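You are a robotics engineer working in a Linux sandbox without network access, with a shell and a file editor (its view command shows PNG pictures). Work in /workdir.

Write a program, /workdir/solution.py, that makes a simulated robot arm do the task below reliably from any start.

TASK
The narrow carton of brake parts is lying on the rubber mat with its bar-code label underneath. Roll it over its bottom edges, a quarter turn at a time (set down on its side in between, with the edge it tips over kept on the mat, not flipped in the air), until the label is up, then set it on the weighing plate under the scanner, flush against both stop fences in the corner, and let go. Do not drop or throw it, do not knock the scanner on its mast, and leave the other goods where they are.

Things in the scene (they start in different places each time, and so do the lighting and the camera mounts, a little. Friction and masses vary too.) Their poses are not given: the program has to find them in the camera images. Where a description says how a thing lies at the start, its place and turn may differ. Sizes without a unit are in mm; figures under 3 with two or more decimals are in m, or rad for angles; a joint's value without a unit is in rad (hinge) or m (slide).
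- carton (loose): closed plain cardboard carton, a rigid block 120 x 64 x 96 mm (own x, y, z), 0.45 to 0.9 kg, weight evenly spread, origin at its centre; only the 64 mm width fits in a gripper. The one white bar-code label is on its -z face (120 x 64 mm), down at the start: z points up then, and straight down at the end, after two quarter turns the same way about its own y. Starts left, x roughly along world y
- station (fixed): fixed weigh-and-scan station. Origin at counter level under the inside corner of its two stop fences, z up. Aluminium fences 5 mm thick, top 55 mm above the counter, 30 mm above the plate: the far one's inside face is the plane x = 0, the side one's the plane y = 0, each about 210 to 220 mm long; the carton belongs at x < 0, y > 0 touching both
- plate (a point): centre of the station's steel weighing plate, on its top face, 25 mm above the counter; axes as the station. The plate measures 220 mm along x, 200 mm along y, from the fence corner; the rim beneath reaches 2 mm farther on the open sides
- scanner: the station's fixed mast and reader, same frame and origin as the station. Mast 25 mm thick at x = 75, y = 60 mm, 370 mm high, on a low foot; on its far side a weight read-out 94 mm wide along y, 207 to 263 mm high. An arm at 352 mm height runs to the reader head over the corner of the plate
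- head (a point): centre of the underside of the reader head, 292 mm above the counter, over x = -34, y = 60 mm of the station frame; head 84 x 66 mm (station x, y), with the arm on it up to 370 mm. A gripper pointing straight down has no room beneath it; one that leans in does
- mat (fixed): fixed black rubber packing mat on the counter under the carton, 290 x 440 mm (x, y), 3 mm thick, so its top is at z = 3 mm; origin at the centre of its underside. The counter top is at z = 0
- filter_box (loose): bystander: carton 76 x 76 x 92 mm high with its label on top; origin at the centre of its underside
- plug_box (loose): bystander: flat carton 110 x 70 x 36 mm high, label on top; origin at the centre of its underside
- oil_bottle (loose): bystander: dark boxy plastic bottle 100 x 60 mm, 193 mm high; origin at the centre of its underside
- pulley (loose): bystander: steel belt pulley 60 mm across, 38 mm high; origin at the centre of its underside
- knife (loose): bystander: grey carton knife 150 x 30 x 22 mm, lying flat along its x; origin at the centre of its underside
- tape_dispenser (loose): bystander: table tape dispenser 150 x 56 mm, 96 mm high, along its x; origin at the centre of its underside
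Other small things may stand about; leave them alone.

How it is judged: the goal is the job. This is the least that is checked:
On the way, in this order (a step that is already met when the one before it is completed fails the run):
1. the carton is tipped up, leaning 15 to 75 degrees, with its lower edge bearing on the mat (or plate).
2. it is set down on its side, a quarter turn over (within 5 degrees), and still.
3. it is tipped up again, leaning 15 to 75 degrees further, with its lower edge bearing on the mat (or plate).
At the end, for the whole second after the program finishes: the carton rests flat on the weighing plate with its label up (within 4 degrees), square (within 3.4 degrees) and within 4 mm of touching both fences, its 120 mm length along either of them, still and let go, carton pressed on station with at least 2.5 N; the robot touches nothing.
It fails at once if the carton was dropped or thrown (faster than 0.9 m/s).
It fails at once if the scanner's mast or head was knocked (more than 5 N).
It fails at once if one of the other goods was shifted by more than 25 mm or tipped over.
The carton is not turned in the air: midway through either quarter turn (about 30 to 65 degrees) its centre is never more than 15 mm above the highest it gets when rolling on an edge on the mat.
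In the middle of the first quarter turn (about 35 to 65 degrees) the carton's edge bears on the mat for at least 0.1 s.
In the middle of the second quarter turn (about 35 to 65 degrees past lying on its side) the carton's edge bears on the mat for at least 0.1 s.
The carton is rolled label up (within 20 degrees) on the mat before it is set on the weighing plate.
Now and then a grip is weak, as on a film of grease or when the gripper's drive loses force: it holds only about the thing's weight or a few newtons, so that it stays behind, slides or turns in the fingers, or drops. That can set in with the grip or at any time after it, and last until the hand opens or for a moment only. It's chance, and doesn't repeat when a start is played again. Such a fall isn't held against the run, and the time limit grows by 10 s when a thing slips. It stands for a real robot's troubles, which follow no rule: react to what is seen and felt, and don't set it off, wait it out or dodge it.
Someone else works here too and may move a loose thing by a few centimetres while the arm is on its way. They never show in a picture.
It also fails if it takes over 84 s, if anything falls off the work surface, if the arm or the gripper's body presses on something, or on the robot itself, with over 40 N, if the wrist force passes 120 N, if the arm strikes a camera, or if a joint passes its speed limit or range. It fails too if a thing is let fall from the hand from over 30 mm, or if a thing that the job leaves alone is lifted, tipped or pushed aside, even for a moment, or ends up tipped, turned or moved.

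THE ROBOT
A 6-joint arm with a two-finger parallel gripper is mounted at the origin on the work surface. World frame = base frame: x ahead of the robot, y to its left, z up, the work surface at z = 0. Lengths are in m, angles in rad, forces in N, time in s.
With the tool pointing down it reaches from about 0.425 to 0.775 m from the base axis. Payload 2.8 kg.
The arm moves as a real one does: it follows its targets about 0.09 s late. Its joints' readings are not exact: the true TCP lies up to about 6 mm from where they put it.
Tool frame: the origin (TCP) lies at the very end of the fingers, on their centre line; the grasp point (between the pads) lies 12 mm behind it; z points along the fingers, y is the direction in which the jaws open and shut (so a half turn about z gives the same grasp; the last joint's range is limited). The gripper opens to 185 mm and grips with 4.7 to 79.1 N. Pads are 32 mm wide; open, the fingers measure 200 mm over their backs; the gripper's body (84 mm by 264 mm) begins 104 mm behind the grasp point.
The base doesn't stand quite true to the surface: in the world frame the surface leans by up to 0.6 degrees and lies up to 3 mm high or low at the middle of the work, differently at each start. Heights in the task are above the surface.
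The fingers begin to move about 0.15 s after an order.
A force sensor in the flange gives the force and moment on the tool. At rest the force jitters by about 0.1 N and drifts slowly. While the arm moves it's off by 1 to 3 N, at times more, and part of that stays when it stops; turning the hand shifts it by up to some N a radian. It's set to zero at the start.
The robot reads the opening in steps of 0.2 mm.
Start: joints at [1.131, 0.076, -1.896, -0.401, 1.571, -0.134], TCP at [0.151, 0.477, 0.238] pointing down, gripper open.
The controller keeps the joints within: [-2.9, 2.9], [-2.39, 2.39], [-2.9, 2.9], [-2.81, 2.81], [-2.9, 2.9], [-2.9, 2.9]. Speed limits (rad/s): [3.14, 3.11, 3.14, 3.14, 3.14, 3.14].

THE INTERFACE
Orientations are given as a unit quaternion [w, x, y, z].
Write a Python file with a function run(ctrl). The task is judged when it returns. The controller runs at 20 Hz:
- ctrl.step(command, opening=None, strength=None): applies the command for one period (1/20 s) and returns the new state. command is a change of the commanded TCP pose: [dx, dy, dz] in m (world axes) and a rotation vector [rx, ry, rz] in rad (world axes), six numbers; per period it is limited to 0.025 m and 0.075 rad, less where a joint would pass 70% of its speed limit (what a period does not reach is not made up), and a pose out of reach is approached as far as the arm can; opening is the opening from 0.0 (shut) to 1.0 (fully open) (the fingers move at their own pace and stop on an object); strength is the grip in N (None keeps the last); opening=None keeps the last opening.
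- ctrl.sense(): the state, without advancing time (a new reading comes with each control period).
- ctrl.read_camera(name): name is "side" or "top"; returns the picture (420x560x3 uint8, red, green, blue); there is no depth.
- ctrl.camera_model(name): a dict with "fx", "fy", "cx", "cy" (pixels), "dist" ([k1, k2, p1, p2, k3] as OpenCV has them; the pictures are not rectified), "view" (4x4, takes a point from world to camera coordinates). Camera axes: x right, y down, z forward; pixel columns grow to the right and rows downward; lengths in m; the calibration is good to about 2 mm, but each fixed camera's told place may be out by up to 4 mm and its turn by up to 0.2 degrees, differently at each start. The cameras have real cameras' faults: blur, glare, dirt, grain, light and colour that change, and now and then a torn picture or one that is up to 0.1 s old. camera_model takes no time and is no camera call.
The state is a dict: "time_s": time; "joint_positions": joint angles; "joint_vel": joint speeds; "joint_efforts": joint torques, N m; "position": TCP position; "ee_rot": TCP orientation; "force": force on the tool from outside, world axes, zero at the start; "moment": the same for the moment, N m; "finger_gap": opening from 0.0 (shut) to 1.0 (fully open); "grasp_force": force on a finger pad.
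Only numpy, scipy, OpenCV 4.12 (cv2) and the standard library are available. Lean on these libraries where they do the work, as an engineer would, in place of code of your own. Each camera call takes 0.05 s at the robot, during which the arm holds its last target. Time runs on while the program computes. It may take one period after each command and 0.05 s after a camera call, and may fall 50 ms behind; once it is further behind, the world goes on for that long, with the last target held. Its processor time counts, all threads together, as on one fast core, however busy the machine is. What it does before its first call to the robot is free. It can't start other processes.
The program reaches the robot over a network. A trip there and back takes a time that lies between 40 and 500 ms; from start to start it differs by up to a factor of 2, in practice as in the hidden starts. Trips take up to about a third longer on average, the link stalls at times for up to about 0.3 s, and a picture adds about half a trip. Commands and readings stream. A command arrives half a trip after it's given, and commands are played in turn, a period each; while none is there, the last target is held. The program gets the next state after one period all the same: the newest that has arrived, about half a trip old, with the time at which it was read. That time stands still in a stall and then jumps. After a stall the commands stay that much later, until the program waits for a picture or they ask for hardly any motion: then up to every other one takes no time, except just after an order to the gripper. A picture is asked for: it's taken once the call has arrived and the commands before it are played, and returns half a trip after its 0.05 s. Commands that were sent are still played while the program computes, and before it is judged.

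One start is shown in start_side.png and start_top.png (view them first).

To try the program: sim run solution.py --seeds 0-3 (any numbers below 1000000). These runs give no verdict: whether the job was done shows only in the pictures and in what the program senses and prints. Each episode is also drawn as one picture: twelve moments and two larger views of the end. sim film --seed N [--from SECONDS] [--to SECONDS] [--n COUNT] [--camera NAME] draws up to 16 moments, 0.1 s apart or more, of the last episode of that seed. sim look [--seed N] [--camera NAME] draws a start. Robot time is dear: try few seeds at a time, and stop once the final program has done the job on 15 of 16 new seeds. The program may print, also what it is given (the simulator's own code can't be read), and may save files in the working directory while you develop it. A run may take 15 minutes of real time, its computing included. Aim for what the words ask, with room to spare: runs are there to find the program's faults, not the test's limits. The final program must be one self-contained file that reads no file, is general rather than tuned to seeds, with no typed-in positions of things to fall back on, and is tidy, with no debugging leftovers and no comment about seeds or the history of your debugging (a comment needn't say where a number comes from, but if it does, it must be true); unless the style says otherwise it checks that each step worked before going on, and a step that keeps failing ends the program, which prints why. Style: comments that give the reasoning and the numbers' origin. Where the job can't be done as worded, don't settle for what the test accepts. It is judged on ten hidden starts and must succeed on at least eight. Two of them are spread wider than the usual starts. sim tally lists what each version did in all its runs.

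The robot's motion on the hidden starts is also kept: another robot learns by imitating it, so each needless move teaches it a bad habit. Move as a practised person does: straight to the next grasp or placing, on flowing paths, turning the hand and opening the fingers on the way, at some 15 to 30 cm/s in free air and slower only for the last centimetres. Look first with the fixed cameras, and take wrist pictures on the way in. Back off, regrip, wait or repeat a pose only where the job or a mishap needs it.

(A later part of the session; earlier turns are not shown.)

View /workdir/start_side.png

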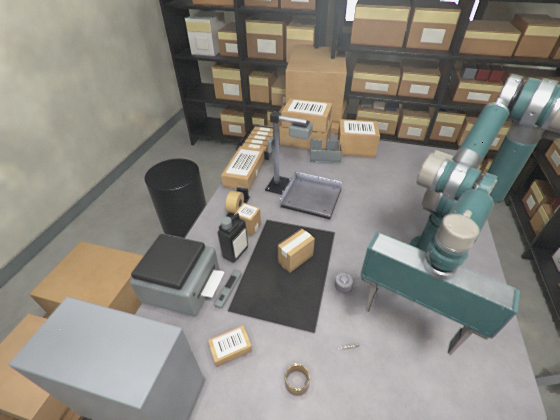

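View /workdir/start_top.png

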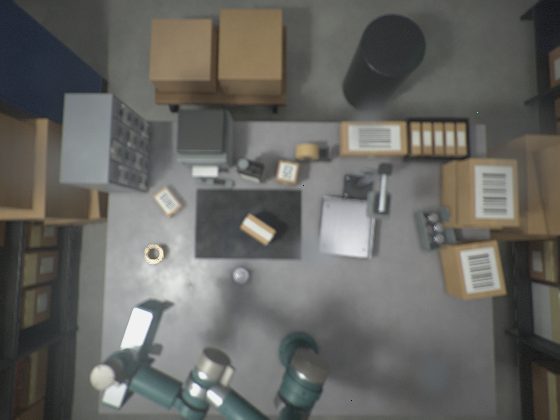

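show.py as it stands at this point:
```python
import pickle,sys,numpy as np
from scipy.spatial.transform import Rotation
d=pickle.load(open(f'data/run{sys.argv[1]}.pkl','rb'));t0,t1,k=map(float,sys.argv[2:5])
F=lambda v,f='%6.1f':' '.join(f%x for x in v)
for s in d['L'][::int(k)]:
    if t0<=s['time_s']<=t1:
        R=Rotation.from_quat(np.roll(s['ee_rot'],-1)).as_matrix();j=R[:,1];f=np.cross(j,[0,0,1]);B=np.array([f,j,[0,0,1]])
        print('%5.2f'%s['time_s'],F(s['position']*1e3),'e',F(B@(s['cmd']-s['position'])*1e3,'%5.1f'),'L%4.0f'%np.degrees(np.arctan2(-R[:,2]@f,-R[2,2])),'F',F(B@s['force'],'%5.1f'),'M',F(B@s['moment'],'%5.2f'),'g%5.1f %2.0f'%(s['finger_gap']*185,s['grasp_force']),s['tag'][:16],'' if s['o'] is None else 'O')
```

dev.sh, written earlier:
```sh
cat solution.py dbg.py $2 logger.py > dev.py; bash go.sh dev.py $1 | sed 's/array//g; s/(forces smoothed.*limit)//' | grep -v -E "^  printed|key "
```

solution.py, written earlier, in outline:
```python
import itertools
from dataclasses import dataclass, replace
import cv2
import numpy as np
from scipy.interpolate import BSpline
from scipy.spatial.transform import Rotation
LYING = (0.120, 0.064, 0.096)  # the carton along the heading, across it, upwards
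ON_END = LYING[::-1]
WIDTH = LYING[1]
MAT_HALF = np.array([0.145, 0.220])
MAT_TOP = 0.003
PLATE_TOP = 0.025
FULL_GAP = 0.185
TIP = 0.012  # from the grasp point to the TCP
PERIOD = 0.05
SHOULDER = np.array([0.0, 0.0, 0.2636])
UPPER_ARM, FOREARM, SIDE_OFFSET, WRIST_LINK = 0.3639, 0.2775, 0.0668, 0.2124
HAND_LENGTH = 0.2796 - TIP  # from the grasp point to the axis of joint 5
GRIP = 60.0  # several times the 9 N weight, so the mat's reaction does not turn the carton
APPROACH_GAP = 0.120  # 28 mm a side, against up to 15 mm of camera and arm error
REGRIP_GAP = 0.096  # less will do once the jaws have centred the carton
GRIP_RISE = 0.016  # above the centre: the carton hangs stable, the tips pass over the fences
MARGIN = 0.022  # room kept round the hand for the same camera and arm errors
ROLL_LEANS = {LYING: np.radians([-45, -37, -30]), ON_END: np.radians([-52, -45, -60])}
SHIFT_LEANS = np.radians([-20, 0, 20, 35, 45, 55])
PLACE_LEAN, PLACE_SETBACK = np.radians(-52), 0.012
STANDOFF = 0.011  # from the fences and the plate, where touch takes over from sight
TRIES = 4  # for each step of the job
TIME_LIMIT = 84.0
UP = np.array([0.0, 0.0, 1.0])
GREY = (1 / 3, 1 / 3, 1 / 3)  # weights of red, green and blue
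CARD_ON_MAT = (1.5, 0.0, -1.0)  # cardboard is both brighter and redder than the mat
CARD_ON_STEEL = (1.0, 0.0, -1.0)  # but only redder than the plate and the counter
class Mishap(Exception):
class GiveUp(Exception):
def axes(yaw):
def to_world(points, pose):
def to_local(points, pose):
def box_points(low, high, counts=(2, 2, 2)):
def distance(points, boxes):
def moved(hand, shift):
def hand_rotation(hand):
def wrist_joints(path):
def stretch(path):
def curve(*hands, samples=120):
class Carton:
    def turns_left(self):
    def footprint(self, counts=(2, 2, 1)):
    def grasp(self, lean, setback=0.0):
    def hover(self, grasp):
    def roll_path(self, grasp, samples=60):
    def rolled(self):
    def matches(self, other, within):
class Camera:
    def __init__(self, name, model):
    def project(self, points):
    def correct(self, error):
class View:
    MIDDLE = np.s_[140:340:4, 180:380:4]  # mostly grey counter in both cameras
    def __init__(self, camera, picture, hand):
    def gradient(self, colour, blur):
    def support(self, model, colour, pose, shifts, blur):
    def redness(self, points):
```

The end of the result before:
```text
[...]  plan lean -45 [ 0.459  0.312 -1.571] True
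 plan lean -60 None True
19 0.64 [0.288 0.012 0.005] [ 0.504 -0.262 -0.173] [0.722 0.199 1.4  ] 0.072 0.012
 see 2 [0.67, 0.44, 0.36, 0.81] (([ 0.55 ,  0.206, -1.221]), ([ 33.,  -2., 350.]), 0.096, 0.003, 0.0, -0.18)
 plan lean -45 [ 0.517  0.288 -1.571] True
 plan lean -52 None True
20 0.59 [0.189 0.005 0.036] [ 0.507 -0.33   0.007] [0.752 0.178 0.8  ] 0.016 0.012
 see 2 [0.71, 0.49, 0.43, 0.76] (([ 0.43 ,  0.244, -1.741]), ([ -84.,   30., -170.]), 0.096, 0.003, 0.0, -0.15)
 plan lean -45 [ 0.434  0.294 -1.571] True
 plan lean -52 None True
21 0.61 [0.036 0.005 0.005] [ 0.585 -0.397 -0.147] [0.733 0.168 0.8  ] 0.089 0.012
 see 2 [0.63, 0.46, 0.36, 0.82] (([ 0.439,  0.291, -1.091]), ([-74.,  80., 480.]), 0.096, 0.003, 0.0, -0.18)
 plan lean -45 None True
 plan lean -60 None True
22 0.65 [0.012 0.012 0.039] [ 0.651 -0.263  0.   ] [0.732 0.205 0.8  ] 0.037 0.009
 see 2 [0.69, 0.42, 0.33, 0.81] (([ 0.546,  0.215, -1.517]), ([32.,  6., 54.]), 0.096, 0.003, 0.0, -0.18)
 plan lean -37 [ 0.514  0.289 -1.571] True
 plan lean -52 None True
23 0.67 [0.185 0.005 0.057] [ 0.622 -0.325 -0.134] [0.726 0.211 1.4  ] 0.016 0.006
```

```bash
cd /workdir; time bash dev.sh 0-2; cat > seen.py <<'E'
import pickle,sys
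from solution import *
rows=[]
for s in sys.argv[1:]:
    d=pickle.load(open(f'data/run{s}.pkl','rb'));T=[]
    for V,G,c in d['X'][1:]:
        k=Carton(**(c or G[0]))
        for n,M,im,vis in V:
            cam=Camera(n,d['cam'][n]);cam.matrix=M;o=cam.project(np.r_[k.pose[:2],.05]).astype(int)-40
            sl=np.s_[o[1]:o[1]+80,o[0]:o[0]+80]
            t=cv2.resize(im[sl][...,::-1],None,fx=3,fy=3,interpolation=cv2.INTER_CUBIC)
            cv2.drawContours(t,cv2.findContours(cv2.resize((~vis[sl]).astype('uint8'),None,fx=3,fy=3),0,1)[0],-1,(255,255,0))
            for a,b,_ in carton_model(k)(cam,k.pose):
                q=((cam.project(to_world([a,b],k.pose))-o)*3+1).round().astype(int);cv2.line(t,q[0],q[1],(0,0,255) if c else (255,0,255),1)
            cv2.putText(t,s+n,(2,14),0,.5,(0,255,0));T.append(t)
    T+=[T[0]*0]*(-len(T)%8);rows+=[np.hstack(T[i:i+8]) for i in range(0,len(T),8)]
cv2.imwrite('a.png',np.vstack(rows))
E
python3 seen.py 0 1 2
```

View /workdir/a.png

```text
seed 0: ran (21.41 s, 1.16 s of it while the program computed)
  peaks : {'wrist_N': 55.89, 'joint_speed': 0.49}
     see 2 [0.66, 0.43, 0.38, 0.84] (([ 0.483,  0.329, -1.51 ]), ([-34., 117.,  61.]), 0.096, 0.003, 0.0, -0.18)
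     plan lean -45 None True
     see 1 [0.77] (([ 0.481,  0.329, -1.524]), ([ -2.,   1., -14.]), 0.096, 0.003, 0.0, -0.11)
     roll t5.0+2.3 max[ 6. 10. 19.] grip60 shift [-1.2 -1.8 -0.2] Fz [ 3.  9. -3.  3.  8.  9.  9. -1. 13. 19. 11.]
     see 2 [0.84] (([ 0.491,  0.217, -1.51 ]), ([ 2., -4.,  0.]), 0.12, 0.003, 0.0, -0.11)
     plan lean -52 None True
     roll t9.9+2.3 max[ 7. 32. 70.] grip60 shift [-1.6 -0.7 -3.2] Fz [-5. -0. -3.  5.  7.  6.  9. -3. 12. 10. 10.]
    During the second quarter turn, the carton jammed while rolling.
     set_down t12.2+0.0 max[0. 0. 0.] grip0 went [0. 0. 0.] endF [0. 0. 0.]
     see 2 [0.8, 0.8] (([ 0.501,  0.111, -1.505]), ([ 3., 14., 66.]), 0.096, 0.003, 0.0, 0.2)
     carry t15.1+2.3 max[ 5.  3. 10.] grip60 load [ 3.8 10.1  6.   7.1  7.4  7.   7.3  7.2  7.2  8.7  7.5  7.   7.2  6.4  6.6]
     seat t17.4+1.3 max[14. 24.  8.] grip60 went [15.9 11.4  0. ] endF [-14.1 -24.1   0.3]
     set_down t18.7+0.2 max[18. 37.  9.] grip60 went [-0.4 -1.1 -4.5] endF [-17.8 -37.2   8.6]
     see 2 [0.71] (([ 0.564, -0.327, -1.772]), ([ -5.,  -6., -14.]), 0.096, 0.025, 0.0, 0.04)
    Done: the carton lies label up against both fences.
seed 1: ran (53.56 s, 1.95 s of it while the program computed)
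  peaks : {'wrist_N': 62.54, 'joint_speed': 0.51}
     see 2 [0.7, 0.44, 0.34, 0.88] (([ 0.464,  0.162, -1.675]), ([ -48.,  -53., -104.]), 0.096, 0.003, 0.0, -0.16)
     plan lean -45 [ 0.473  0.295 -1.571] True
     see 1 [0.87] (([ 0.465,  0.162, -1.708]), ([  1.,   0., -33.]), 0.096, 0.003, 0.0, -0.07)
     carry t5.2+1.1 max[4. 3. 7.] grip60 load [-1.9  4.5  4.5  5.4  5.4  5.4  6.3]
     set_down t6.3+0.5 max[ 7.  5. 14.] grip60 went [-0.   0.  -5.4] endF [ 7.2 -4.6 13.6]
     roll t6.7+2.3 max[13. 15. 26.] grip60 shift [ 2.  -2.   3.5] Fz [16. 12. -1.  9. 15. 13. 12. -2. 12. 23. -1.]
     see 2 [0.85] (([ 0.471,  0.189, -1.564]), ([-2.,  2.,  7.]), 0.12, 0.003, 0.0, -0.13)
     plan lean -52 None True
     roll t11.9+2.3 max[ 5. 11. 18.] grip60 shift [-0.1 -0.4 -0.6] Fz [-1.  2.  0.  7. 12. 11. 11. -1.  9. 16.  8.]
     see 2 [0.85] (([ 0.471,  0.085, -1.564]), ([-1.,  4.,  0.]), 0.096, 0.003, 0.0, 0.17)
     carry t16.9+2.1 max[3. 2. 9.] grip60 load [0.7 7.7 5.  6.1 5.6 5.8 5.7 5.9 5.8 5.8 5.3 5.3 5.3]
     seat t18.9+1.4 max[40. 29. 15.] grip60 went [15.8 14.9  0. ] endF [-39.  -27.   13.7]
     set_down t20.4+0.0 max[0. 0. 0.] grip0 went [0. 0. 0.] endF [0. 0. 0.]
     see 2 [0.51] None
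     see 2 [0.51, 0.45, 0.55, 0.56, 0.56, 0.56] (([ 0.559, -0.22 , -1.474]), ([ -2., -15.,  97.]), 0.096, 0.0, 0.0, -0.07)
     TIGHT roll the carton -0.007184107750906277
     plan lean -37 [ 0.473  0.295 -1.571] True
     see 1 [0.7] (([ 0.559, -0.224, -1.455]), ([ 0., -4., 19.]), 0.096, 0.0, 0.0, -0.07)
    During the first quarter turn, the fingers did not close on the carton's width.
     see 2 [0.49, 0.43] None
     see 2 [0.6, 0.65] (([ 0.565, -0.262, -1.441]), ([  6., -41., 130.]), 0.12, 0.003, 0.0, 0.07)
     TIGHT roll the carton -0.007845460802646668
     plan lean -52 [ 0.473  0.195 -1.571] True
     see 1 [0.55] None
     see 2 [0.51, 0.46] None
     see 2 [0.59, 0.64] (([ 0.564, -0.26 , -1.448]), ([  8., -63., 123.]), 0.12, 0.003, 0.0, 0.08)
     carry t40.4+3.0 max[4. 2. 7.] grip60 load [-0.6  4.7  5.   5.3  5.3  5.4  5.4  5.1  5.6  5.4  5.4  5.4  5.3  5.4  5.6  5.2  5.4  5.3  5.8]
     set_down t43.4+1.9 max[2. 2. 6.] grip60 went [  0.8   0.3 -22.2] endF [ 1.  -0.  -4.4]
    During the second quarter turn, the mat was not felt.
     set_down t45.2+0.4 max[ 4.  4. 16.] grip60 went [ 0.1  0.1 -4.2] endF [ 3.6 -4.2 15.6]
     see 2 [0.82, 0.69] (([ 0.471,  0.198, -1.571]), ([-3.,  4.,  0.]), 0.096, 0.003, 0.0, 0.13)
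     carry t47.2+2.5 max[5. 4. 9.] grip60 load [-1.6  7.8  5.5  5.7  6.1  5.9  6.3  5.9  6.   5.9  5.6  6.   5.9  5.8  5.3  5.5]
     seat t49.6+1.2 max[45. 25. 16.] grip60 went [13.1 14.6  0. ] endF [-45.4 -24.2  16.3]
     set_down t50.9+0.0 max[0. 0. 0.] grip0 went [0. 0. 0.] endF [0. 0. 0.]
     see 2 [0.56] (([ 0.565, -0.26 , -1.327]), ([-2., -2., 57.]), 0.096, 0.025, 0.0, 0.05)
    Done: the carton lies label up against both fences.
seed 2: ran (28.09 s, 1.17 s of it while the program computed)
  peaks : {'wrist_N': 39.95, 'joint_speed': 0.5}; upsets: ['carton was moved 19 mm at 2.4 s']
     see 2 [0.7, 0.46, 0.3, 0.84] (([ 0.522,  0.337, -1.307]), ([  0., 123., 260.]), 0.096, 0.003, 0.0, -0.19)
     plan lean -45 [ 0.501  0.334 -1.567] True
     see 1 [0.78] (([ 0.54 ,  0.329, -1.328]), ([ 18.,  -8., -21.]), 0.096, 0.003, 0.0, -0.14)
     see 2 [0.78, 0.76] (([ 0.539,  0.329, -1.328]), ([ 30., -56., 239.]), 0.096, 0.003, 0.0, -0.15)
     plan lean -45 [ 0.501  0.334 -1.567] True
     carry t5.0+0.6 max[2. 3. 8.] grip60 load [2.7 5.  4.  5.3]
     set_down t5.6+0.5 max[4. 6. 7.] grip60 went [ 0.1 -0.1 -6.6] endF [ 4.4 -6.1  6.8]
     roll t6.1+2.3 max[13. 20. 38.] grip60 shift [ 1.3 -1.4  1.7] Fz [38.  9. -2.  6.  9. 11. 10. -3.  7. 16.  7.]
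     see 2 [0.73] (([ 0.508,  0.228, -1.534]), ([ 6.,  2., 33.]), 0.12, 0.003, 0.0, -0.15)
     plan lean -52 None True
     roll t11.1+2.3 max[ 4. 14. 36.] grip59 shift [-0.8 -1.  -4.1] Fz [-5. -5. -4.  2.  7.  9.  8. -0.  5.  8.  9.]
     see 2 [0.75] (([ 0.519,  0.124, -1.501]), ([ 7.,  4., 33.]), 0.096, 0.003, 0.0, 0.2)
     carry t16.0+2.5 max[3. 2. 8.] grip59 load [3.2 8.1 4.6 5.1 5.6 5.  5.3 5.3 5.3 5.2 5.3 5.4 5.3 4.6 4.9 5. ]
     seat t18.5+2.0 max[15. 14.  5.] grip59 went [18.6  7.6  0. ] endF [-15.2 -13.6   1.8]
     set_down t20.5+0.2 max[16. 14.  8.] grip60 went [-0.6 -0.5 -6. ] endF [-16.  -14.1   7.5]
     see 2 [0.43] None
     see 2 [0.52, 0.5, 0.57, 0.53, 0.58, 0.59] (([ 0.554, -0.247, -1.423]), ([ -8.,  30., 144.]), 0.12, 0.025, 0.0, -0.12)
     plan lean -52 [ 0.502  0.194 -1.567] True
     see 1 [0.38] None
     see 2 [0.49, 0.54] None
     see 2 [0.65, 0.63] (([ 0.571, -0.356, -1.546]), ([  26., -172.,   21.]), 0.096, 0.003, 0.0, 0.08)
     TIGHT roll the carton -0.018512161446296374
    Stopped: there is no room to roll the carton.
seed 0 drawn, picture: /workdir/pics/film_28_0.png
seed 1 drawn, picture: /workdir/pics/film_28_1.png
seed 2 drawn, picture: /workdir/pics/film_28_2.png
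3 run

real	1m16.384s
user	0m0.074s
sys	0m0.043s
```

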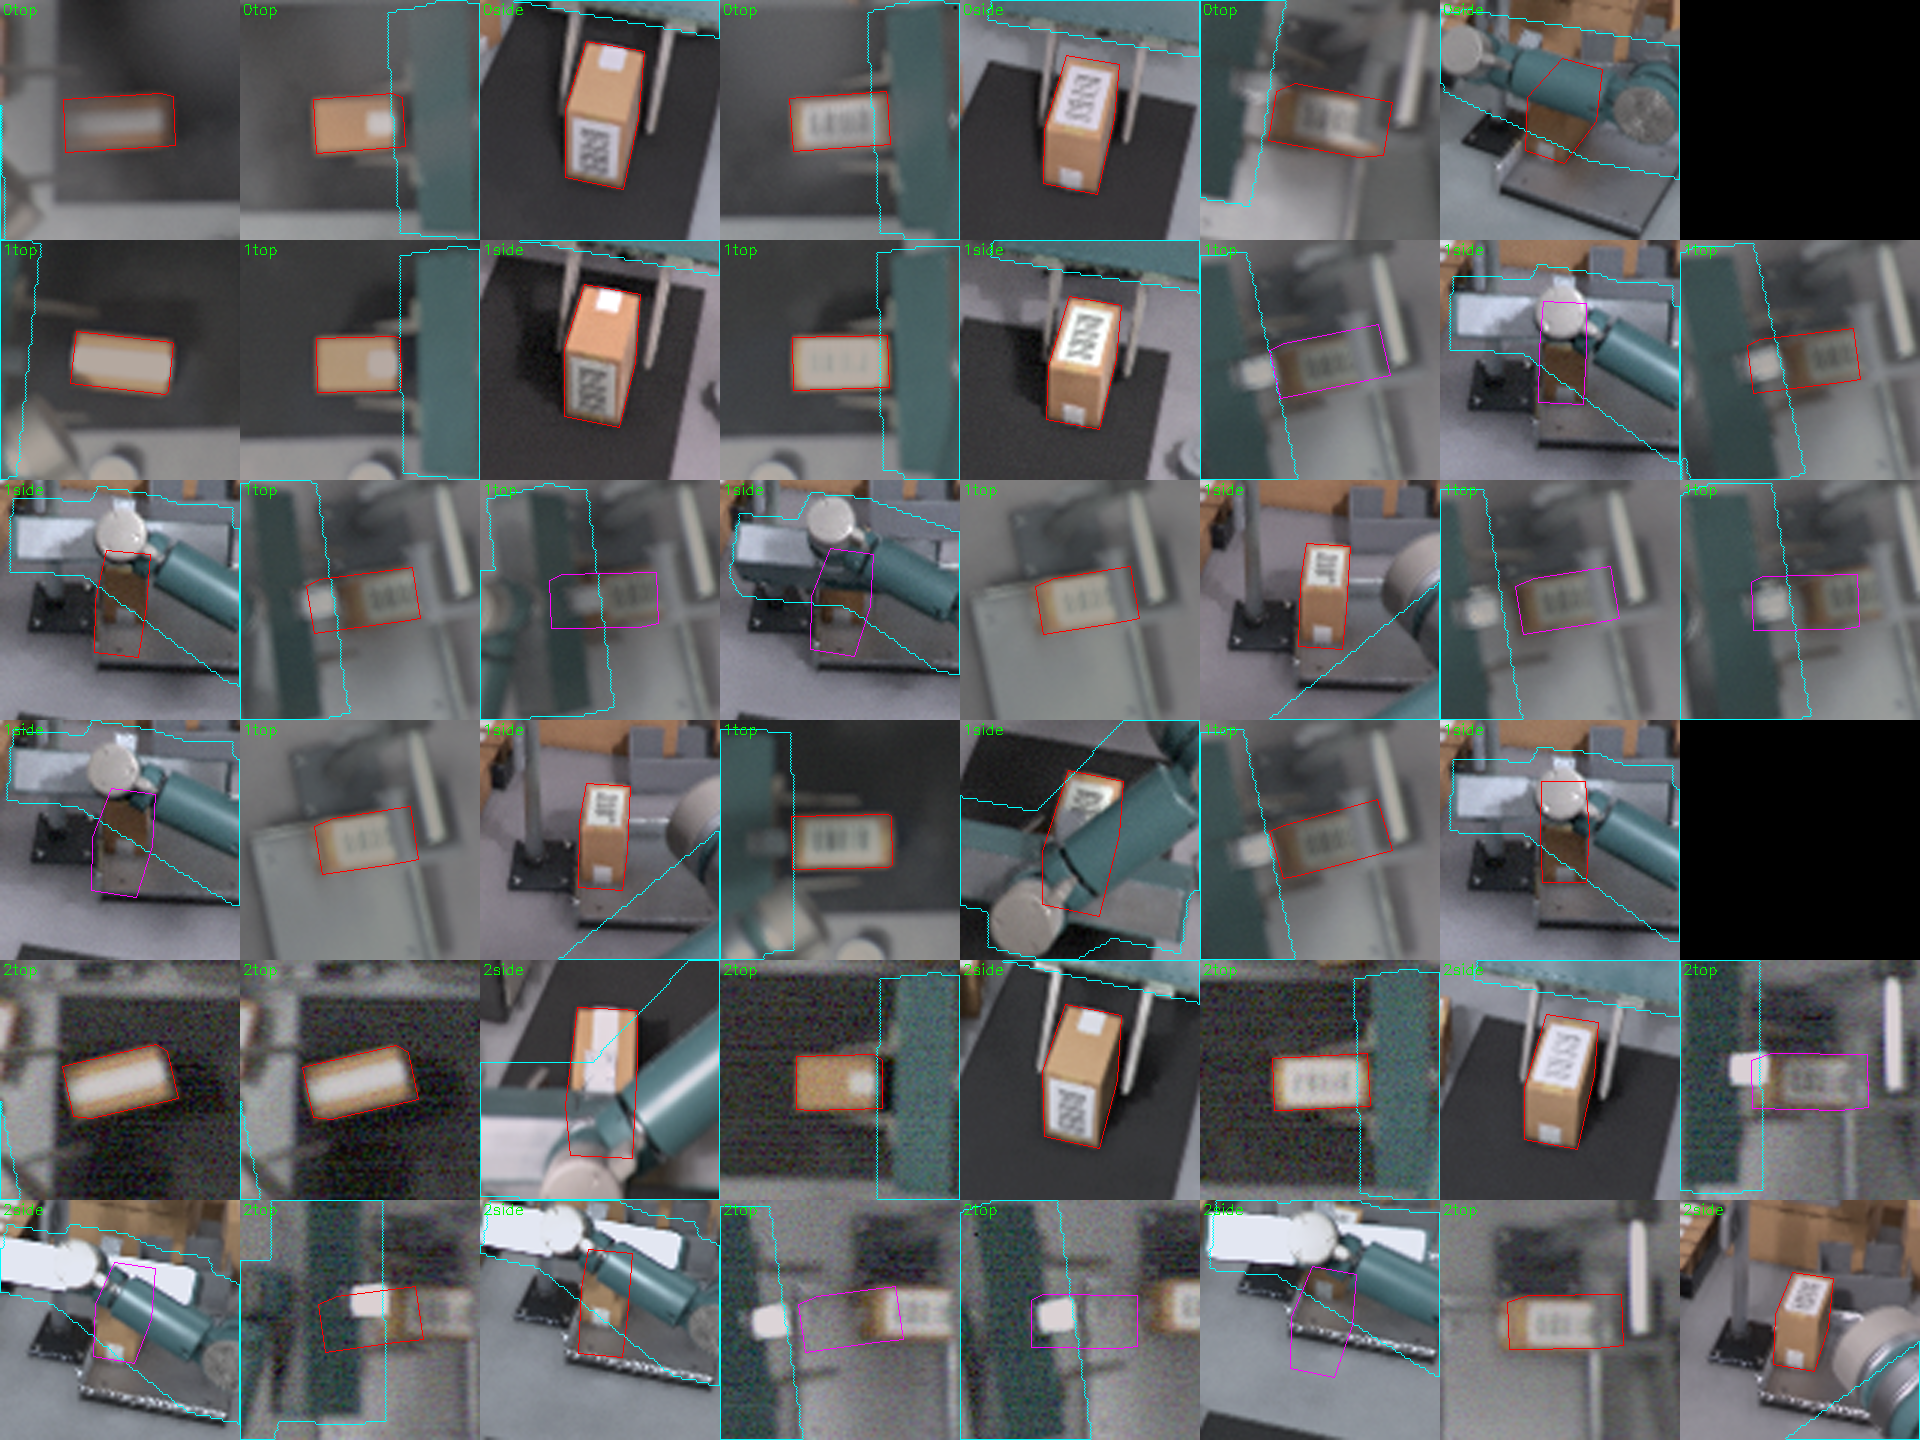

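```bash
cd /workdir; python3 show.py 0 9.2 12.7 1; echo; python3 show.py 1 18.6 21.0 1; echo; python3 show.py 2 5.5 6.7 1;python3 show.py 2 19.0 21.2 2
```

```text
 9.22  490.7  206.3   66.0 e  -2.1   0.7   2.3 L -34 F   1.9  -4.6  -5.6 M -0.08  0.83 -0.06 g 95.9  0 move<take 
 9.28  490.8  206.1   67.0 e  -2.2   0.7   2.4 L -37 F   1.8  -3.6  -4.8 M -0.06  0.89 -0.06 g 95.9  0 move<take 
 9.32  490.9  205.9   68.0 e  -2.2   0.7   2.3 L -41 F   1.9  -3.2  -6.2 M -0.04  0.98 -0.05 g 95.9  0 move<take 
 9.38  491.1  205.9   69.0 e  -2.1   0.6   1.9 L -44 F   2.5  -3.8  -6.7 M -0.03  1.07 -0.05 g 95.9  0 move<take 
 9.43  491.5  206.3   69.9 e  -1.8   0.2   1.5 L -46 F   2.7  -4.4  -6.5 M -0.05  1.15 -0.08 g 95.9  0 move<take 
 9.47  492.0  206.8   70.6 e  -1.2  -0.3   1.0 L -49 F   3.5  -3.1  -7.5 M -0.01  1.23 -0.03 g 95.9  0 move<take 
 9.53  492.5  207.4   70.9 e  -0.6  -0.8   0.7 L -50 F   2.9  -3.4  -8.1 M -0.01  1.26 -0.04 g 95.9  0 move<take 
 9.57  492.7  207.6   71.0 e  -0.5  -1.0   0.6 L -51 F   3.2  -4.0  -7.7 M -0.03  1.27 -0.05 g 95.9  0 take<quarter_tur O
 9.62  492.6  207.4   71.1 e  -0.7  -0.9   0.5 L -52 F   3.6  -3.3  -7.1 M -0.02  1.24 -0.05 g 95.9  0 take<quarter_tur 
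 9.68  492.3  206.9   71.3 e  -1.1  -0.6   0.3 L -52 F   4.9  -4.2  -6.2 M -0.03  1.14 -0.06 g 95.9  0 take<quarter_tur 
 9.72  491.9  206.6   71.3 e  -1.5  -0.2   0.4 L -52 F   4.7  -4.1  -7.5 M -0.03  1.17 -0.05 g 95.7  0 take<quarter_tur 
 9.78  491.7  206.5   71.3 e  -1.5   0.0   0.3 L -52 F   4.7  -3.9  -7.0 M -0.03  1.17 -0.07 g 90.8  0 take<quarter_tur 
 9.82  491.6  206.6   71.2 e  -1.4   0.2   0.4 L -52 F   4.7  -3.4  -7.0 M -0.03  1.17 -0.06 g 83.0  0 wait_for<take 
 9.88  491.4  206.7   71.3 e  -1.3   0.3   0.4 L -52 F   4.5  -3.8  -7.0 M -0.03  1.18 -0.07 g 74.1  0 wait_for<take 
 9.93  491.2  206.9   71.4 e  -1.1   0.5   0.3 L -52 F   7.1 -12.8  -2.6 M -1.17  0.21 -1.45 g 65.0  3 wait_for<take 
 9.97  491.3  207.1   71.4 e  -0.7   0.3   0.2 L -52 F   4.6  -3.5 -10.9 M  0.07  2.00 -0.01 g 63.8 60 roll<quarter_tur 
10.03  491.3  207.2   71.4 e  -0.2   0.3   0.2 L -52 F   4.9  -3.9 -12.0 M  0.05  2.05 -0.05 g 63.8 60 roll<quarter_tur 
10.07  491.3  207.3   71.4 e   0.9   0.3   0.4 L -52 F   5.4  -4.5 -11.9 M -0.02  2.05 -0.10 g 63.8 60 roll<quarter_tur 
10.12  491.9  208.3   71.5 e   3.7  -0.3   0.9 L -52 F   3.3  -2.7 -13.9 M  0.03  2.37 -0.02 g 63.8 60 roll<quarter_tur 
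10.18  492.6  209.7   71.8 e   7.3  -1.2   1.3 L -51 F   2.9  -3.6 -11.8 M -0.13  1.80 -0.10 g 63.8 60 roll<quarter_tur 
10.22  493.0  209.4   72.3 e   9.7  -1.5   1.6 L -50 F   3.5  -5.3  -9.5 M -0.28  1.03 -0.25 g 63.8 60 roll<quarter_tur 
10.28  493.1  207.7   73.1 e  10.9  -1.6   1.7 L -48 F   4.1  -5.3  -7.1 M -0.32  0.63 -0.29 g 63.8 60 roll<quarter_tur 
10.32  493.2  205.4   74.2 e  11.5  -1.6   1.4 L -46 F   1.9  -2.8  -8.0 M  0.05  1.18  0.05 g 63.8 60 roll<quarter_tur 
10.38  493.3  202.7   75.3 e  11.7  -1.5   0.8 L -44 F   1.1  -2.3 -10.2 M  0.25  1.73  0.17 g 63.8 60 roll<quarter_tur 
10.43  493.1  199.7   76.2 e  11.7  -1.2   0.3 L -42 F   0.6  -2.4  -9.4 M  0.14  1.75  0.09 g 63.8 60 roll<quarter_tur 
10.47  493.2  196.6   77.1 e  11.6  -1.0  -0.1 L -40 F  -0.2  -2.4  -8.6 M  0.10  1.71  0.05 g 63.8 60 roll<quarter_tur 
10.53  493.4  193.7   77.8 e  11.6  -1.0  -0.6 L -37 F  -0.2  -4.1  -6.7 M -0.08  1.61 -0.05 g 63.8 60 roll<quarter_tur 
10.57  493.6  190.9   78.3 e  11.8  -1.1  -1.0 L -35 F  -1.6  -4.8  -4.2 M -0.37  1.47 -0.23 g 63.8 60 roll<quarter_tur 
10.62  493.9  188.1   78.8 e  12.0  -1.2  -1.4 L -33 F  -2.1  -5.2  -2.0 M -0.69  1.31 -0.36 g 63.8 60 roll<quarter_tur 
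10.68  494.2  185.3   79.2 e  12.2  -1.3  -1.7 L -31 F  -3.0  -6.6   0.5 M -0.95  1.22 -0.46 g 63.8 60 roll<quarter_tur 
10.72  494.5  182.5   79.5 e  12.4  -1.5  -2.0 L -28 F  -3.6  -6.9   1.8 M -1.14  1.20 -0.50 g 63.8 60 roll<quarter_tur 
10.78  494.7  179.6   79.6 e  12.5  -1.6  -2.4 L -26 F  -3.8  -8.4   2.9 M -1.24  1.22 -0.48 g 63.8 60 roll<quarter_tur 
10.82  494.9  176.8   79.7 e  12.6  -1.7  -2.7 L -24 F  -3.6  -7.7   2.9 M -1.23  1.30 -0.42 g 63.8 60 roll<quarter_tur 
10.88  495.2  173.9   79.7 e  12.7  -1.8  -3.0 L -21 F  -4.8  -7.7   2.9 M -1.16  1.45 -0.36 g 63.8 60 roll<quarter_tur 
10.93  495.4  171.0   79.5 e  12.7  -1.9  -3.4 L -19 F  -4.6  -6.9   2.4 M -1.08  1.57 -0.28 g 63.8 60 roll<quarter_tur 
10.97  495.6  168.1   79.3 e  12.8  -2.0  -3.7 L -17 F  -5.2  -6.1   3.6 M -0.97  1.70 -0.20 g 63.8 60 roll<quarter_tur 
11.03  495.9  165.2   78.9 e  12.8  -2.1  -4.1 L -15 F  -5.3  -6.1   4.6 M -0.92  1.80 -0.16 g 63.8 60 roll<quarter_tur 
11.07  496.1  162.4   78.4 e  12.8  -2.2  -4.4 L -12 F  -6.6  -6.7   3.6 M -0.94  1.92 -0.14 g 63.8 60 roll<quarter_tur 
11.12  496.3  159.6   77.8 e  12.8  -2.3  -4.8 L -10 F  -6.3  -6.7   5.7 M -0.90  2.00 -0.09 g 63.8 60 roll<quarter_tur 
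11.18  496.5  156.7   77.1 e  12.8  -2.4  -5.1 L  -8 F  -7.1  -7.1   6.0 M -0.90  2.09 -0.06 g 63.8 60 roll<quarter_tur 
11.22  496.8  154.0   76.3 e  12.7  -2.5  -5.4 L  -6 F  -7.3  -6.0   7.0 M -0.88  2.19 -0.02 g 63.8 60 roll<quarter_tur 
11.28  497.0  151.2   75.3 e  12.6  -2.6  -5.8 L  -3 F  -7.2  -7.1   7.7 M -0.85  2.29  0.01 g 63.8 60 roll<quarter_tur 
11.32  497.2  148.5   74.3 e  12.6  -2.6  -6.1 L  -1 F  -6.8  -7.0   7.5 M -0.77  2.40  0.05 g 63.8 60 roll<quarter_tur 
11.38  497.4  145.8   73.3 e  12.4  -2.7  -6.5 L   1 F  -6.7  -4.0   5.4 M -0.23  2.22  0.02 g 63.8 60 roll<quarter_tur 
11.43  497.6  142.2   72.4 e  11.4  -2.7  -7.3 L   3 F  -3.2  -2.9  -0.7 M  0.00  1.20 -0.01 g 63.8 60 roll<quarter_tur 
11.47  497.7  138.6   71.4 e  10.2  -2.6  -8.1 L   5 F  -2.8  -3.1  -2.4 M -0.00  0.62 -0.01 g 63.8 60 roll<quarter_tur 
11.53  497.8  135.7   70.0 e   9.7  -2.5  -8.8 L   8 F  -3.2  -3.5  -0.2 M  0.01  0.66 -0.02 g 63.8 60 roll<quarter_tur 
11.57  498.1  133.1   68.4 e   9.5  -2.6  -9.3 L  10 F  -3.1  -3.8   3.1 M -0.31  0.78  0.08 g 63.8 60 roll<quarter_tur 
11.62  498.4  130.7   66.6 e   9.4  -2.7  -9.6 L  12 F  -1.8  -7.5   8.7 M -1.13  0.93  0.33 g 63.8 60 roll<quarter_tur 
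11.68  498.6  128.3   64.7 e   9.2  -2.9  -9.7 L  14 F   0.1  -9.7  13.6 M -1.93  1.13  0.66 g 63.8 60 roll<quarter_tur 
11.72  498.9  125.9   62.8 e   9.0  -3.1  -9.9 L  17 F   0.3 -12.2  17.1 M -2.82  1.43  1.09 g 63.8 60 roll<quarter_tur 
11.78  499.4  123.8   61.1 e   8.8  -3.6 -10.2 L  19 F  -2.6 -10.6  11.4 M -2.20  1.55  0.94 g 63.8 60 roll<quarter_tur 
11.82  499.9  121.6   59.2 e   8.6  -4.0 -10.6 L  21 F  -2.2 -10.5  12.2 M -1.97  1.61  0.91 g 63.8 60 roll<quarter_tur 
11.88  500.0  119.5   57.1 e   8.4  -4.1 -10.9 L  23 F  -1.5  -7.1  13.0 M -1.19  1.72  0.59 g 63.8 60 roll<quarter_tur 
11.93  499.9  117.6   55.1 e   8.2  -3.9 -11.2 L  26 F  -1.0   0.7  13.8 M  0.75  1.62 -0.50 g 63.8 60 roll<quarter_tur 
11.97  499.8  115.7   53.0 e   8.0  -3.7 -11.4 L  28 F  -1.6   2.9  11.6 M  1.49  1.62 -1.03 g 63.8 60 roll<quarter_tur 
12.03  500.0  113.9   50.7 e   7.4  -3.7 -11.3 L  30 F  -1.6   2.7  12.1 M  1.38  1.83 -1.06 g 63.8 60 roll<quarter_tur 
12.07  500.2  112.2   48.4 e   6.7  -3.7 -10.7 L  32 F  -2.8   2.1  14.5 M  1.02  2.25 -0.88 g 63.8 60 roll<quarter_tur 
12.12  500.3  110.4   46.0 e   5.4  -3.6  -9.2 L  34 F  -1.9   2.1  14.1 M  0.93  2.26 -0.88 g 63.8 60 roll<quarter_tur 
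12.18  500.3  108.9   43.8 e   4.1  -3.4  -7.4 L  36 F  -0.7   0.9  12.8 M  0.70  1.91 -0.80 g 63.8 60 roll<quarter_tur 
12.22  500.7  108.8   43.4 e   4.0  -3.7  -7.0 L  37 F   4.5 -34.6  75.1 M -7.88  8.42  5.40 g 63.8 60 roll<quarter_tur 
12.28  501.1  108.7   43.5 e   3.9  -4.1  -7.1 L  38 F  -6.8 -13.1  42.4 M -2.61  5.07  1.48 g 63.8 60 release<recover O
12.32  501.1  108.6   43.3 e   3.8  -4.2  -6.9 L  38 F  -3.8 -20.7  50.7 M -4.29  5.67  2.10 g 63.8 60 wait_for<release 
12.38  501.1  108.5   43.2 e   3.7  -4.2  -6.8 L  38 F  -3.3 -14.9  41.4 M -2.72  4.30  1.64 g 63.8 60 wait_for<release 
12.43  501.1  108.4   43.1 e   3.6  -4.1  -6.7 L  38 F  -2.6  -3.9  19.4 M -0.14  1.38 -0.15 g 64.0 14 wait_for<release 
12.47  499.6  107.2   41.0 e   2.4  -2.5  -4.6 L  38 F   1.3  -3.9   5.9 M -0.19 -0.88  0.12 g 69.0  0 wait_for<release 
12.53  499.0  107.1   40.0 e   2.4  -1.8  -3.6 L  38 F   0.3  -2.8   5.7 M -0.13 -0.76  0.07 g 76.9  0 wait_for<recover 
12.57  498.7  107.0   39.4 e   2.3  -1.5  -3.0 L  38 F   0.2  -2.8   6.1 M -0.13 -0.76  0.08 g 85.8  0 wait_for<recover 
12.62  498.4  106.7   38.9 e   2.1  -1.3  -2.5 L  38 F   0.5  -3.1   5.8 M -0.14 -0.76  0.08 g 92.4  0 wait_for<recover 
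12.68  498.3  106.4   38.5 e   1.7  -1.1  -2.1 L  38 F   0.7  -3.2   5.6 M -0.15 -0.77  0.09 g 94.8  0 wait_for<recover 

18.60  544.7 -212.8   93.0 e  23.4   0.8  -0.4 L -52 F  -6.2   2.1  -3.8 M  0.07  2.12  0.01 g 63.8 60 carry<place 
18.65  547.1 -221.4   92.9 e  18.7   0.5  -0.3 L -52 F  -5.9   2.9  -4.4 M  0.07  2.11  0.01 g 63.8 60 carry<place 
18.70  549.1 -228.2   93.0 e  14.9   0.2  -0.4 L -52 F  -6.0   2.7  -3.8 M  0.07  2.14  0.01 g 63.8 60 carry<place 
18.75  550.8 -233.4   93.2 e  11.7  -0.2  -0.6 L -52 F  -6.2   2.8  -3.7 M  0.06  2.18  0.00 g 63.8 60 carry<place 
18.80  552.2 -237.4   93.6 e   8.7  -0.7  -1.0 L -52 F  -6.7   3.4  -4.0 M  0.09  2.16  0.01 g 63.8 60 carry<place 
18.85  553.2 -240.5   94.0 e   6.2  -1.0  -1.4 L -52 F  -6.7   3.3  -3.3 M  0.07  2.14  0.01 g 63.8 60 carry<place 
18.90  553.8 -242.8   94.0 e   4.3  -1.1  -1.4 L -52 F  -6.1   2.5  -3.3 M  0.05  2.16  0.01 g 63.8 60 carry<place 
18.95  554.1 -244.2   94.0 e   2.8  -1.1  -1.4 L -52 F  -6.3   2.9  -4.2 M  0.05  2.18  0.01 g 63.8 60 carry<place 
19.00  554.2 -245.1   93.9 e   2.7  -0.3  -1.3 L -52 F  -6.7   2.7  -3.9 M  0.05  2.21  0.01 g 63.8 60 seat<place 
19.05  554.2 -245.6   93.7 e   2.9   0.5  -1.1 L -52 F  -7.1   2.5  -4.2 M  0.03  2.22 -0.01 g 63.8 60 seat<place 
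19.10  554.4 -246.0   93.7 e   3.2   1.0  -1.1 L -52 F  -7.4   2.4  -4.4 M  0.03  2.28 -0.04 g 63.8 60 seat<place 
19.14  555.0 -246.5   93.9 e   3.3   1.3  -1.3 L -52 F  -6.9   2.1  -4.1 M  0.03  2.28 -0.03 g 63.8 60 seat<place 
19.20  556.1 -247.3   94.5 e   3.0   1.1  -1.9 L -52 F  -7.2   2.2  -3.7 M  0.05  2.25 -0.00 g 63.8 60 seat<place 
19.25  557.0 -248.1   95.0 e   2.7   0.9  -2.4 L -52 F  -7.0   2.9  -2.8 M  0.05  2.15  0.03 g 63.8 60 seat<place 
19.30  557.8 -248.8   94.9 e   2.6   1.0  -2.3 L -52 F  -7.2   2.7  -4.5 M  0.05  2.22  0.00 g 63.8 60 seat<place 
19.35  558.5 -249.4   94.5 e   2.5   1.1  -1.9 L -52 F  -7.5   3.0  -4.4 M  0.05  2.25  0.00 g 63.8 60 seat<place 
19.40  559.2 -250.1   94.2 e   2.4   1.3  -1.6 L -52 F  -6.6   3.1  -4.4 M  0.05  2.24 -0.01 g 63.8 60 seat<place 
19.45  559.9 -250.7   94.0 e   2.4   1.4  -1.4 L -52 F  -6.5   2.3  -4.0 M  0.04  2.23 -0.00 g 63.8 60 seat<place 
19.50  560.7 -251.3   93.9 e   2.4   1.5  -1.2 L -52 F  -7.1   2.1  -3.6 M  0.04  2.22 -0.02 g 63.8 60 seat<place 
19.55  561.5 -251.9   93.8 e   2.3   1.5  -1.2 L -52 F  -7.1   2.4  -4.2 M  0.05  2.23  0.00 g 63.8 60 seat<place 
19.60  562.2 -252.5   93.7 e   2.3   1.6  -1.1 L -52 F  -7.1   2.1  -3.6 M  0.05  2.23 -0.01 g 63.8 60 seat<place 
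19.65  563.0 -253.1   93.6 e   2.3   1.6  -1.0 L -52 F  -7.5   1.8  -3.7 M  0.04  2.24 -0.00 g 63.8 60 seat<place 
19.70  563.8 -253.6   93.6 e   2.3   1.6  -0.9 L -52 F  -7.0   1.1  -3.6 M  0.04  2.24  0.02 g 63.8 60 seat<place 
19.75  564.6 -254.2   93.5 e   2.3   1.6  -0.9 L -52 F  -6.8   1.5  -4.2 M  0.03  2.23  0.00 g 63.8 60 seat<place 
19.80  565.5 -254.8   93.5 e   2.3   1.6  -0.9 L -52 F  -6.6   2.3  -4.1 M  0.05  2.22  0.01 g 63.8 60 seat<place 
19.85  566.3 -255.3   93.5 e   2.3   1.6  -0.9 L -52 F  -6.8   2.0  -4.4 M  0.05  2.22  0.00 g 63.8 60 seat<place 
19.90  567.1 -255.9   93.5 e   2.3   1.6  -0.8 L -52 F  -7.1   2.1  -4.4 M  0.04  2.22 -0.00 g 63.8 60 seat<place 
19.95  567.9 -256.4   93.4 e   2.3   1.6  -0.8 L -52 F  -7.2   2.2  -4.0 M  0.05  2.23  0.00 g 63.8 60 seat<place 
20.00  568.7 -257.0   93.4 e   2.3   1.6  -0.8 L -52 F  -7.4   2.2  -4.2 M  0.05  2.23 -0.01 g 63.8 60 seat<place 
20.05  569.5 -257.5   93.4 e   2.3   1.6  -0.8 L -52 F  -7.3   1.6  -4.3 M  0.03  2.22  0.00 g 63.8 60 seat<place 
20.10  570.1 -258.2   93.3 e   2.2   1.9  -0.7 L -52 F  -9.7  -4.8  -3.4 M -1.31  2.36 -1.64 g 63.8 60 seat<place 
20.15  570.4 -259.0   92.9 e   2.1   1.8  -0.3 L -52 F -10.4  -6.7  -2.6 M -1.70  2.40 -2.14 g 63.8 60 seat<place 
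20.20  570.7 -259.4   93.0 e   2.4   1.5  -0.3 L -52 F -36.3 -21.2   9.9 M -4.52  4.39 -5.82 g 63.8 60 seat<place 
20.25  570.8 -259.5   93.0 e   1.8   1.1  -0.4 L -52 F -43.6 -25.2  13.4 M -5.17  4.89 -6.84 g 63.8 60 seat<place 
20.30  570.8 -259.5   93.0 e   1.2   0.7  -0.4 L -52 F -47.0 -27.0  15.3 M -5.48  5.06 -7.38 g 63.8 60 seat<place 
20.35  570.8 -259.5   92.9 e   0.5   0.2  -0.3 L -52 F -45.8 -24.9  14.0 M -5.22  5.09 -7.05 g 63.8 60 seat<place 
20.40  570.8 -259.5   92.9 e   0.5   0.2  -0.3 L -52 F -45.8 -25.1  14.0 M -5.22  5.10 -7.05 g 63.8 60 release<place O
20.45  570.9 -259.5   92.9 e   0.5   0.2  -0.3 L -52 F -46.0 -24.8  13.9 M -5.22  5.11 -7.05 g 63.8 60 wait_for<release 
20.50  570.8 -259.5   92.9 e   0.5   0.2  -0.3 L -52 F -46.0 -24.9  14.0 M -5.23  5.11 -7.05 g 63.8 60 wait_for<release 
20.54  570.8 -259.5   92.9 e   0.5   0.2  -0.3 L -52 F -46.0 -24.9  14.0 M -5.22  5.09 -7.05 g 63.8 60 wait_for<release 
20.60  571.2 -259.7   93.0 e   0.2  -0.1  -0.4 L -52 F  -7.8   4.2   0.7 M  0.21  1.27  0.20 g 66.8  0 wait_for<release 
20.65  571.3 -259.9   93.0 e   0.1  -0.1  -0.4 L -52 F  -6.1   3.8  -0.2 M  0.11  1.27  0.13 g 74.1  0 wait_for<release 
20.70  571.2 -259.9   93.1 e  -0.2  -0.1  -0.2 L -52 F  -6.6   2.4   1.4 M  0.06  1.21  0.03 g 82.8  0 move<place 
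20.75  571.3 -259.9   93.0 e  -1.1  -0.2   1.1 L -52 F  -6.5   1.9   1.1 M  0.04  1.23  0.01 g 90.8  0 move<place 
20.80  571.3 -259.8   92.9 e  -3.2  -0.2   3.9 L -52 F  -6.4   2.0   1.1 M  0.04  1.22  0.01 g 94.3  0 move<place 
20.85  571.4 -259.8   93.1 e  -6.8  -0.3   8.4 L -52 F  -6.5   1.6  -0.8 M  0.02  1.35 -0.01 g 95.5  0 move<place 
20.90  571.6 -259.7   95.0 e -11.6  -0.5  12.7 L -52 F  -4.7   1.9   0.1 M  0.05  1.15  0.01 g 95.7  0 move<place 
20.95  571.1 -257.8   97.3 e -15.3  -0.4  17.4 L -52 F  -5.3   2.5  -0.7 M  0.07  1.23  0.01 g 95.9  0 move<place 
21.00  570.2 -254.3  101.5 e -17.4  -0.2  20.6 L -52 F  -6.6   2.8  -0.8 M  0.06  1.27 -0.01 g 95.9  0 move<place 

 5.54  508.0  324.8   70.2 e  -0.8  -6.9  -7.3 L -45 F  -1.9  -0.7  -2.3 M -0.05  1.73 -0.06 g 63.8 60 carry<quarter_tu 
 5.58  505.6  325.2   67.8 e  -0.3  -4.5  -5.2 L -45 F  -3.0  -0.5  -3.5 M -0.00  1.81 -0.01 g 63.8 60 carry<quarter_tu 
 5.64  502.9  324.5   64.0 e  -1.0  -1.8  -2.0 L -45 F  -1.6   0.0  -5.5 M -0.07  1.85 -0.05 g 63.8 60 set_down<quarter 
 5.68  501.7  324.1   62.3 e  -1.4  -0.6  -1.0 L -45 F  -0.4   0.2  -5.5 M -0.08  1.85 -0.07 g 63.8 60 set_down<quarter 
 5.73  501.4  324.1   61.7 e  -1.4  -0.3  -1.0 L -45 F  -0.6   0.9  -4.1 M  0.01  1.80  0.01 g 63.8 60 set_down<quarter 
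 5.79  501.1  324.3   61.5 e  -1.1  -0.0  -1.4 L -45 F  -1.0   0.7  -3.9 M  0.01  1.79  0.02 g 63.8 60 set_down<quarter 
 5.83  501.0  324.4   61.4 e  -1.0   0.1  -1.9 L -45 F  -0.8   0.6  -3.4 M  0.02  1.77  0.00 g 63.8 60 set_down<quarter 
 5.89  500.7  324.6   61.1 e  -0.8   0.4  -2.2 L -45 F  -0.7   0.6  -3.4 M  0.02  1.78  0.01 g 63.8 60 set_down<quarter 
 5.94  500.6  324.7   60.7 e  -0.7   0.5  -2.4 L -45 F  -0.9  -0.2  -3.9 M -0.02  1.76 -0.02 g 63.8 60 set_down<quarter 
 5.99  500.8  325.0   60.2 e  -0.3   0.3  -2.5 L -45 F  -1.1   0.1  -3.8 M  0.02  1.79  0.00 g 63.8 60 set_down<quarter 
 6.03  501.1  325.4   59.9 e   0.0  -0.0  -2.8 L -45 F  -1.5   0.2  -3.8 M  0.01  1.78  0.02 g 63.8 60 set_down<quarter 
 6.09  501.5  325.8   59.4 e   0.4  -0.5  -2.9 L -45 F  -1.6   0.1  -4.3 M  0.01  1.77  0.02 g 63.8 60 set_down<quarter 
 6.13  501.7  325.9   59.2 e   0.5  -0.6  -3.3 L -45 F   2.7  -5.6   7.4 M -1.04 -0.79 -1.02 g 63.8 60 set_down<quarter 
 6.19  501.7  325.9   59.2 e   0.7  -0.7  -3.2 L -45 F   5.1  -9.3  11.7 M -1.77 -1.95 -1.61 g 63.8 60 roll<quarter_tur 
 6.24  502.0  326.1   59.2 e   1.3  -1.1  -2.8 L -45 F   4.4  -7.1  10.8 M -1.42 -1.70 -1.36 g 63.8 60 roll<quarter_tur 
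 6.29  502.0  326.1   59.0 e   2.2  -1.3  -1.8 L -45 F   7.2 -19.4  38.2 M -3.60 -6.89 -3.60 g 63.8 60 roll<quarter_tur 
 6.34  502.0  326.2   59.0 e   3.7  -1.4   0.1 L -45 F  11.3 -18.8  33.4 M -3.65 -7.13 -3.83 g 63.8 60 roll<quarter_tur 
 6.39  502.0  326.4   58.9 e   5.9  -1.7   2.3 L -44 F   8.6  -9.7  20.1 M -2.17 -4.90 -2.19 g 63.8 60 roll<quarter_tur 
 6.44  502.0  326.4   58.9 e   8.2  -1.8   4.3 L -43 F   2.7  -2.1  10.2 M -0.58 -2.79 -0.51 g 63.8 60 roll<quarter_tur 
 6.49  502.0  325.1   60.0 e   9.3  -1.9   4.9 L -41 F   3.2  -0.8  10.0 M -0.33 -2.85 -0.30 g 63.8 60 roll<quarter_tur 
 6.53  501.9  323.4   61.6 e  10.0  -1.8   4.9 L -40 F   3.3   4.2   5.0 M  0.49 -1.58  0.44 g 63.8 60 roll<quarter_tur 
 6.59  501.8  320.7   63.9 e   9.8  -1.6   4.0 L -37 F   0.5   4.0   0.7 M  0.90 -0.11  0.76 g 63.8 60 roll<quarter_tur 
 6.63  501.4  318.8   65.5 e  10.5  -1.2   3.6 L -35 F   0.0   2.5   0.3 M  0.80  0.36  0.61 g 63.8 60 roll<quarter_tur 
 6.69  501.0  316.0   67.4 e  10.3  -0.8   2.8 L -33 F  -1.1   3.3  -1.6 M  0.74  0.60  0.51 g 63.8 60 roll<quarter_tur 
19.22  560.8 -327.4   93.0 e   1.5   1.3  -0.4 L -52 F  -5.1  -9.4  -3.0 M -1.71  2.34 -1.17 g 64.0 60 seat<place 
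19.32  561.2 -327.9   92.9 e   2.3   0.9  -0.3 L -52 F  -6.2 -11.6  -2.4 M -2.30  2.53 -1.55 g 64.0 60 seat<place 
19.42  561.2 -328.8   92.5 e   1.5   0.8   0.1 L -52 F  -4.5  -8.5  -4.1 M -1.68  2.46 -1.12 g 64.0 60 seat<place 
19.52  561.1 -329.8   92.0 e   0.7   0.8   0.6 L -52 F  -3.8  -5.8  -4.3 M -1.20  2.33 -0.80 g 64.0 60 seat<place 
19.62  561.1 -330.2   91.9 e   0.6   0.9   0.7 L -52 F  -3.7  -6.0  -4.3 M -1.07  2.35 -0.70 g 64.0 60 seat<place 
19.72  561.1 -330.3   91.9 e   0.6   0.9   0.7 L -52 F  -3.6  -5.9  -4.2 M -1.14  2.37 -0.75 g 64.0 60 seat<place 
19.81  561.1 -330.4   91.8 e   1.9   0.9   0.8 L -52 F  -4.3  -6.2  -4.3 M -1.19  2.38 -0.80 g 64.0 60 seat<place 
19.91  561.2 -331.2   91.6 e   2.5   0.9   1.0 L -52 F  -3.9  -5.5  -4.9 M -1.07  2.33 -0.70 g 64.0 60 seat<place 
20.02  561.2 -332.7   91.3 e   2.4   1.0   1.3 L -52 F  -3.5  -5.0  -4.9 M -1.00  2.36 -0.65 g 64.0 60 seat<place 
20.12  561.2 -334.1   91.3 e   2.4   1.0   1.3 L -52 F  -3.5  -5.2  -5.0 M -1.03  2.38 -0.68 g 64.0 60 seat<place 
20.22  561.3 -335.5   91.2 e   2.4   1.1   1.4 L -52 F  -3.8  -5.8  -5.3 M -1.11  2.40 -0.72 g 64.0 60 seat<place 
20.32  561.4 -336.7   91.1 e   2.6   1.0   1.5 L -52 F -10.7  -9.7  -1.3 M -1.80  3.11 -1.28 g 64.0 60 seat<place 
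20.42  561.8 -337.0   91.0 e   2.1   0.5   1.6 L -52 F -16.8 -13.9   1.5 M -2.53  3.73 -2.00 g 63.8 60 seat<place 
20.52  561.9 -337.1   91.0 e   1.7   0.1   0.1 L -52 F -16.3 -13.9   0.9 M -2.57  3.74 -2.16 g 63.8 60 set_down<place 
20.62  561.9 -337.2   90.9 e   1.4  -0.1  -2.8 L -52 F -16.0 -14.6   3.7 M -2.69  3.09 -2.16 g 63.8 60 set_down<place 
20.72  561.8 -337.1   89.2 e   1.3  -0.2  -2.6 L -52 F -17.6 -12.8   6.4 M -2.28  2.80 -1.55 g 63.8 60 release<place O
20.81  561.7 -336.9   86.7 e   1.4  -0.1  -0.1 L -52 F -14.9  -7.4   2.8 M -1.20  2.94 -0.76 g 63.8 60 wait_for<release 
20.92  561.8 -337.4   86.4 e   1.0  -0.2   0.2 L -52 F  -2.3   0.5   0.2 M  0.03  1.17  0.05 g 68.0  0 wait_for<release 
21.02  562.1 -338.0   87.2 e  -0.7  -0.6   0.8 L -52 F  -1.9   0.5   0.2 M  0.00  1.08  0.03 g 84.2  0 move<place 
21.12  562.2 -338.0   87.4 e  -6.4  -0.6   7.9 L -52 F  -2.0  -0.2  -1.9 M -0.02  1.25  0.00 g 94.5  0 move<place
```

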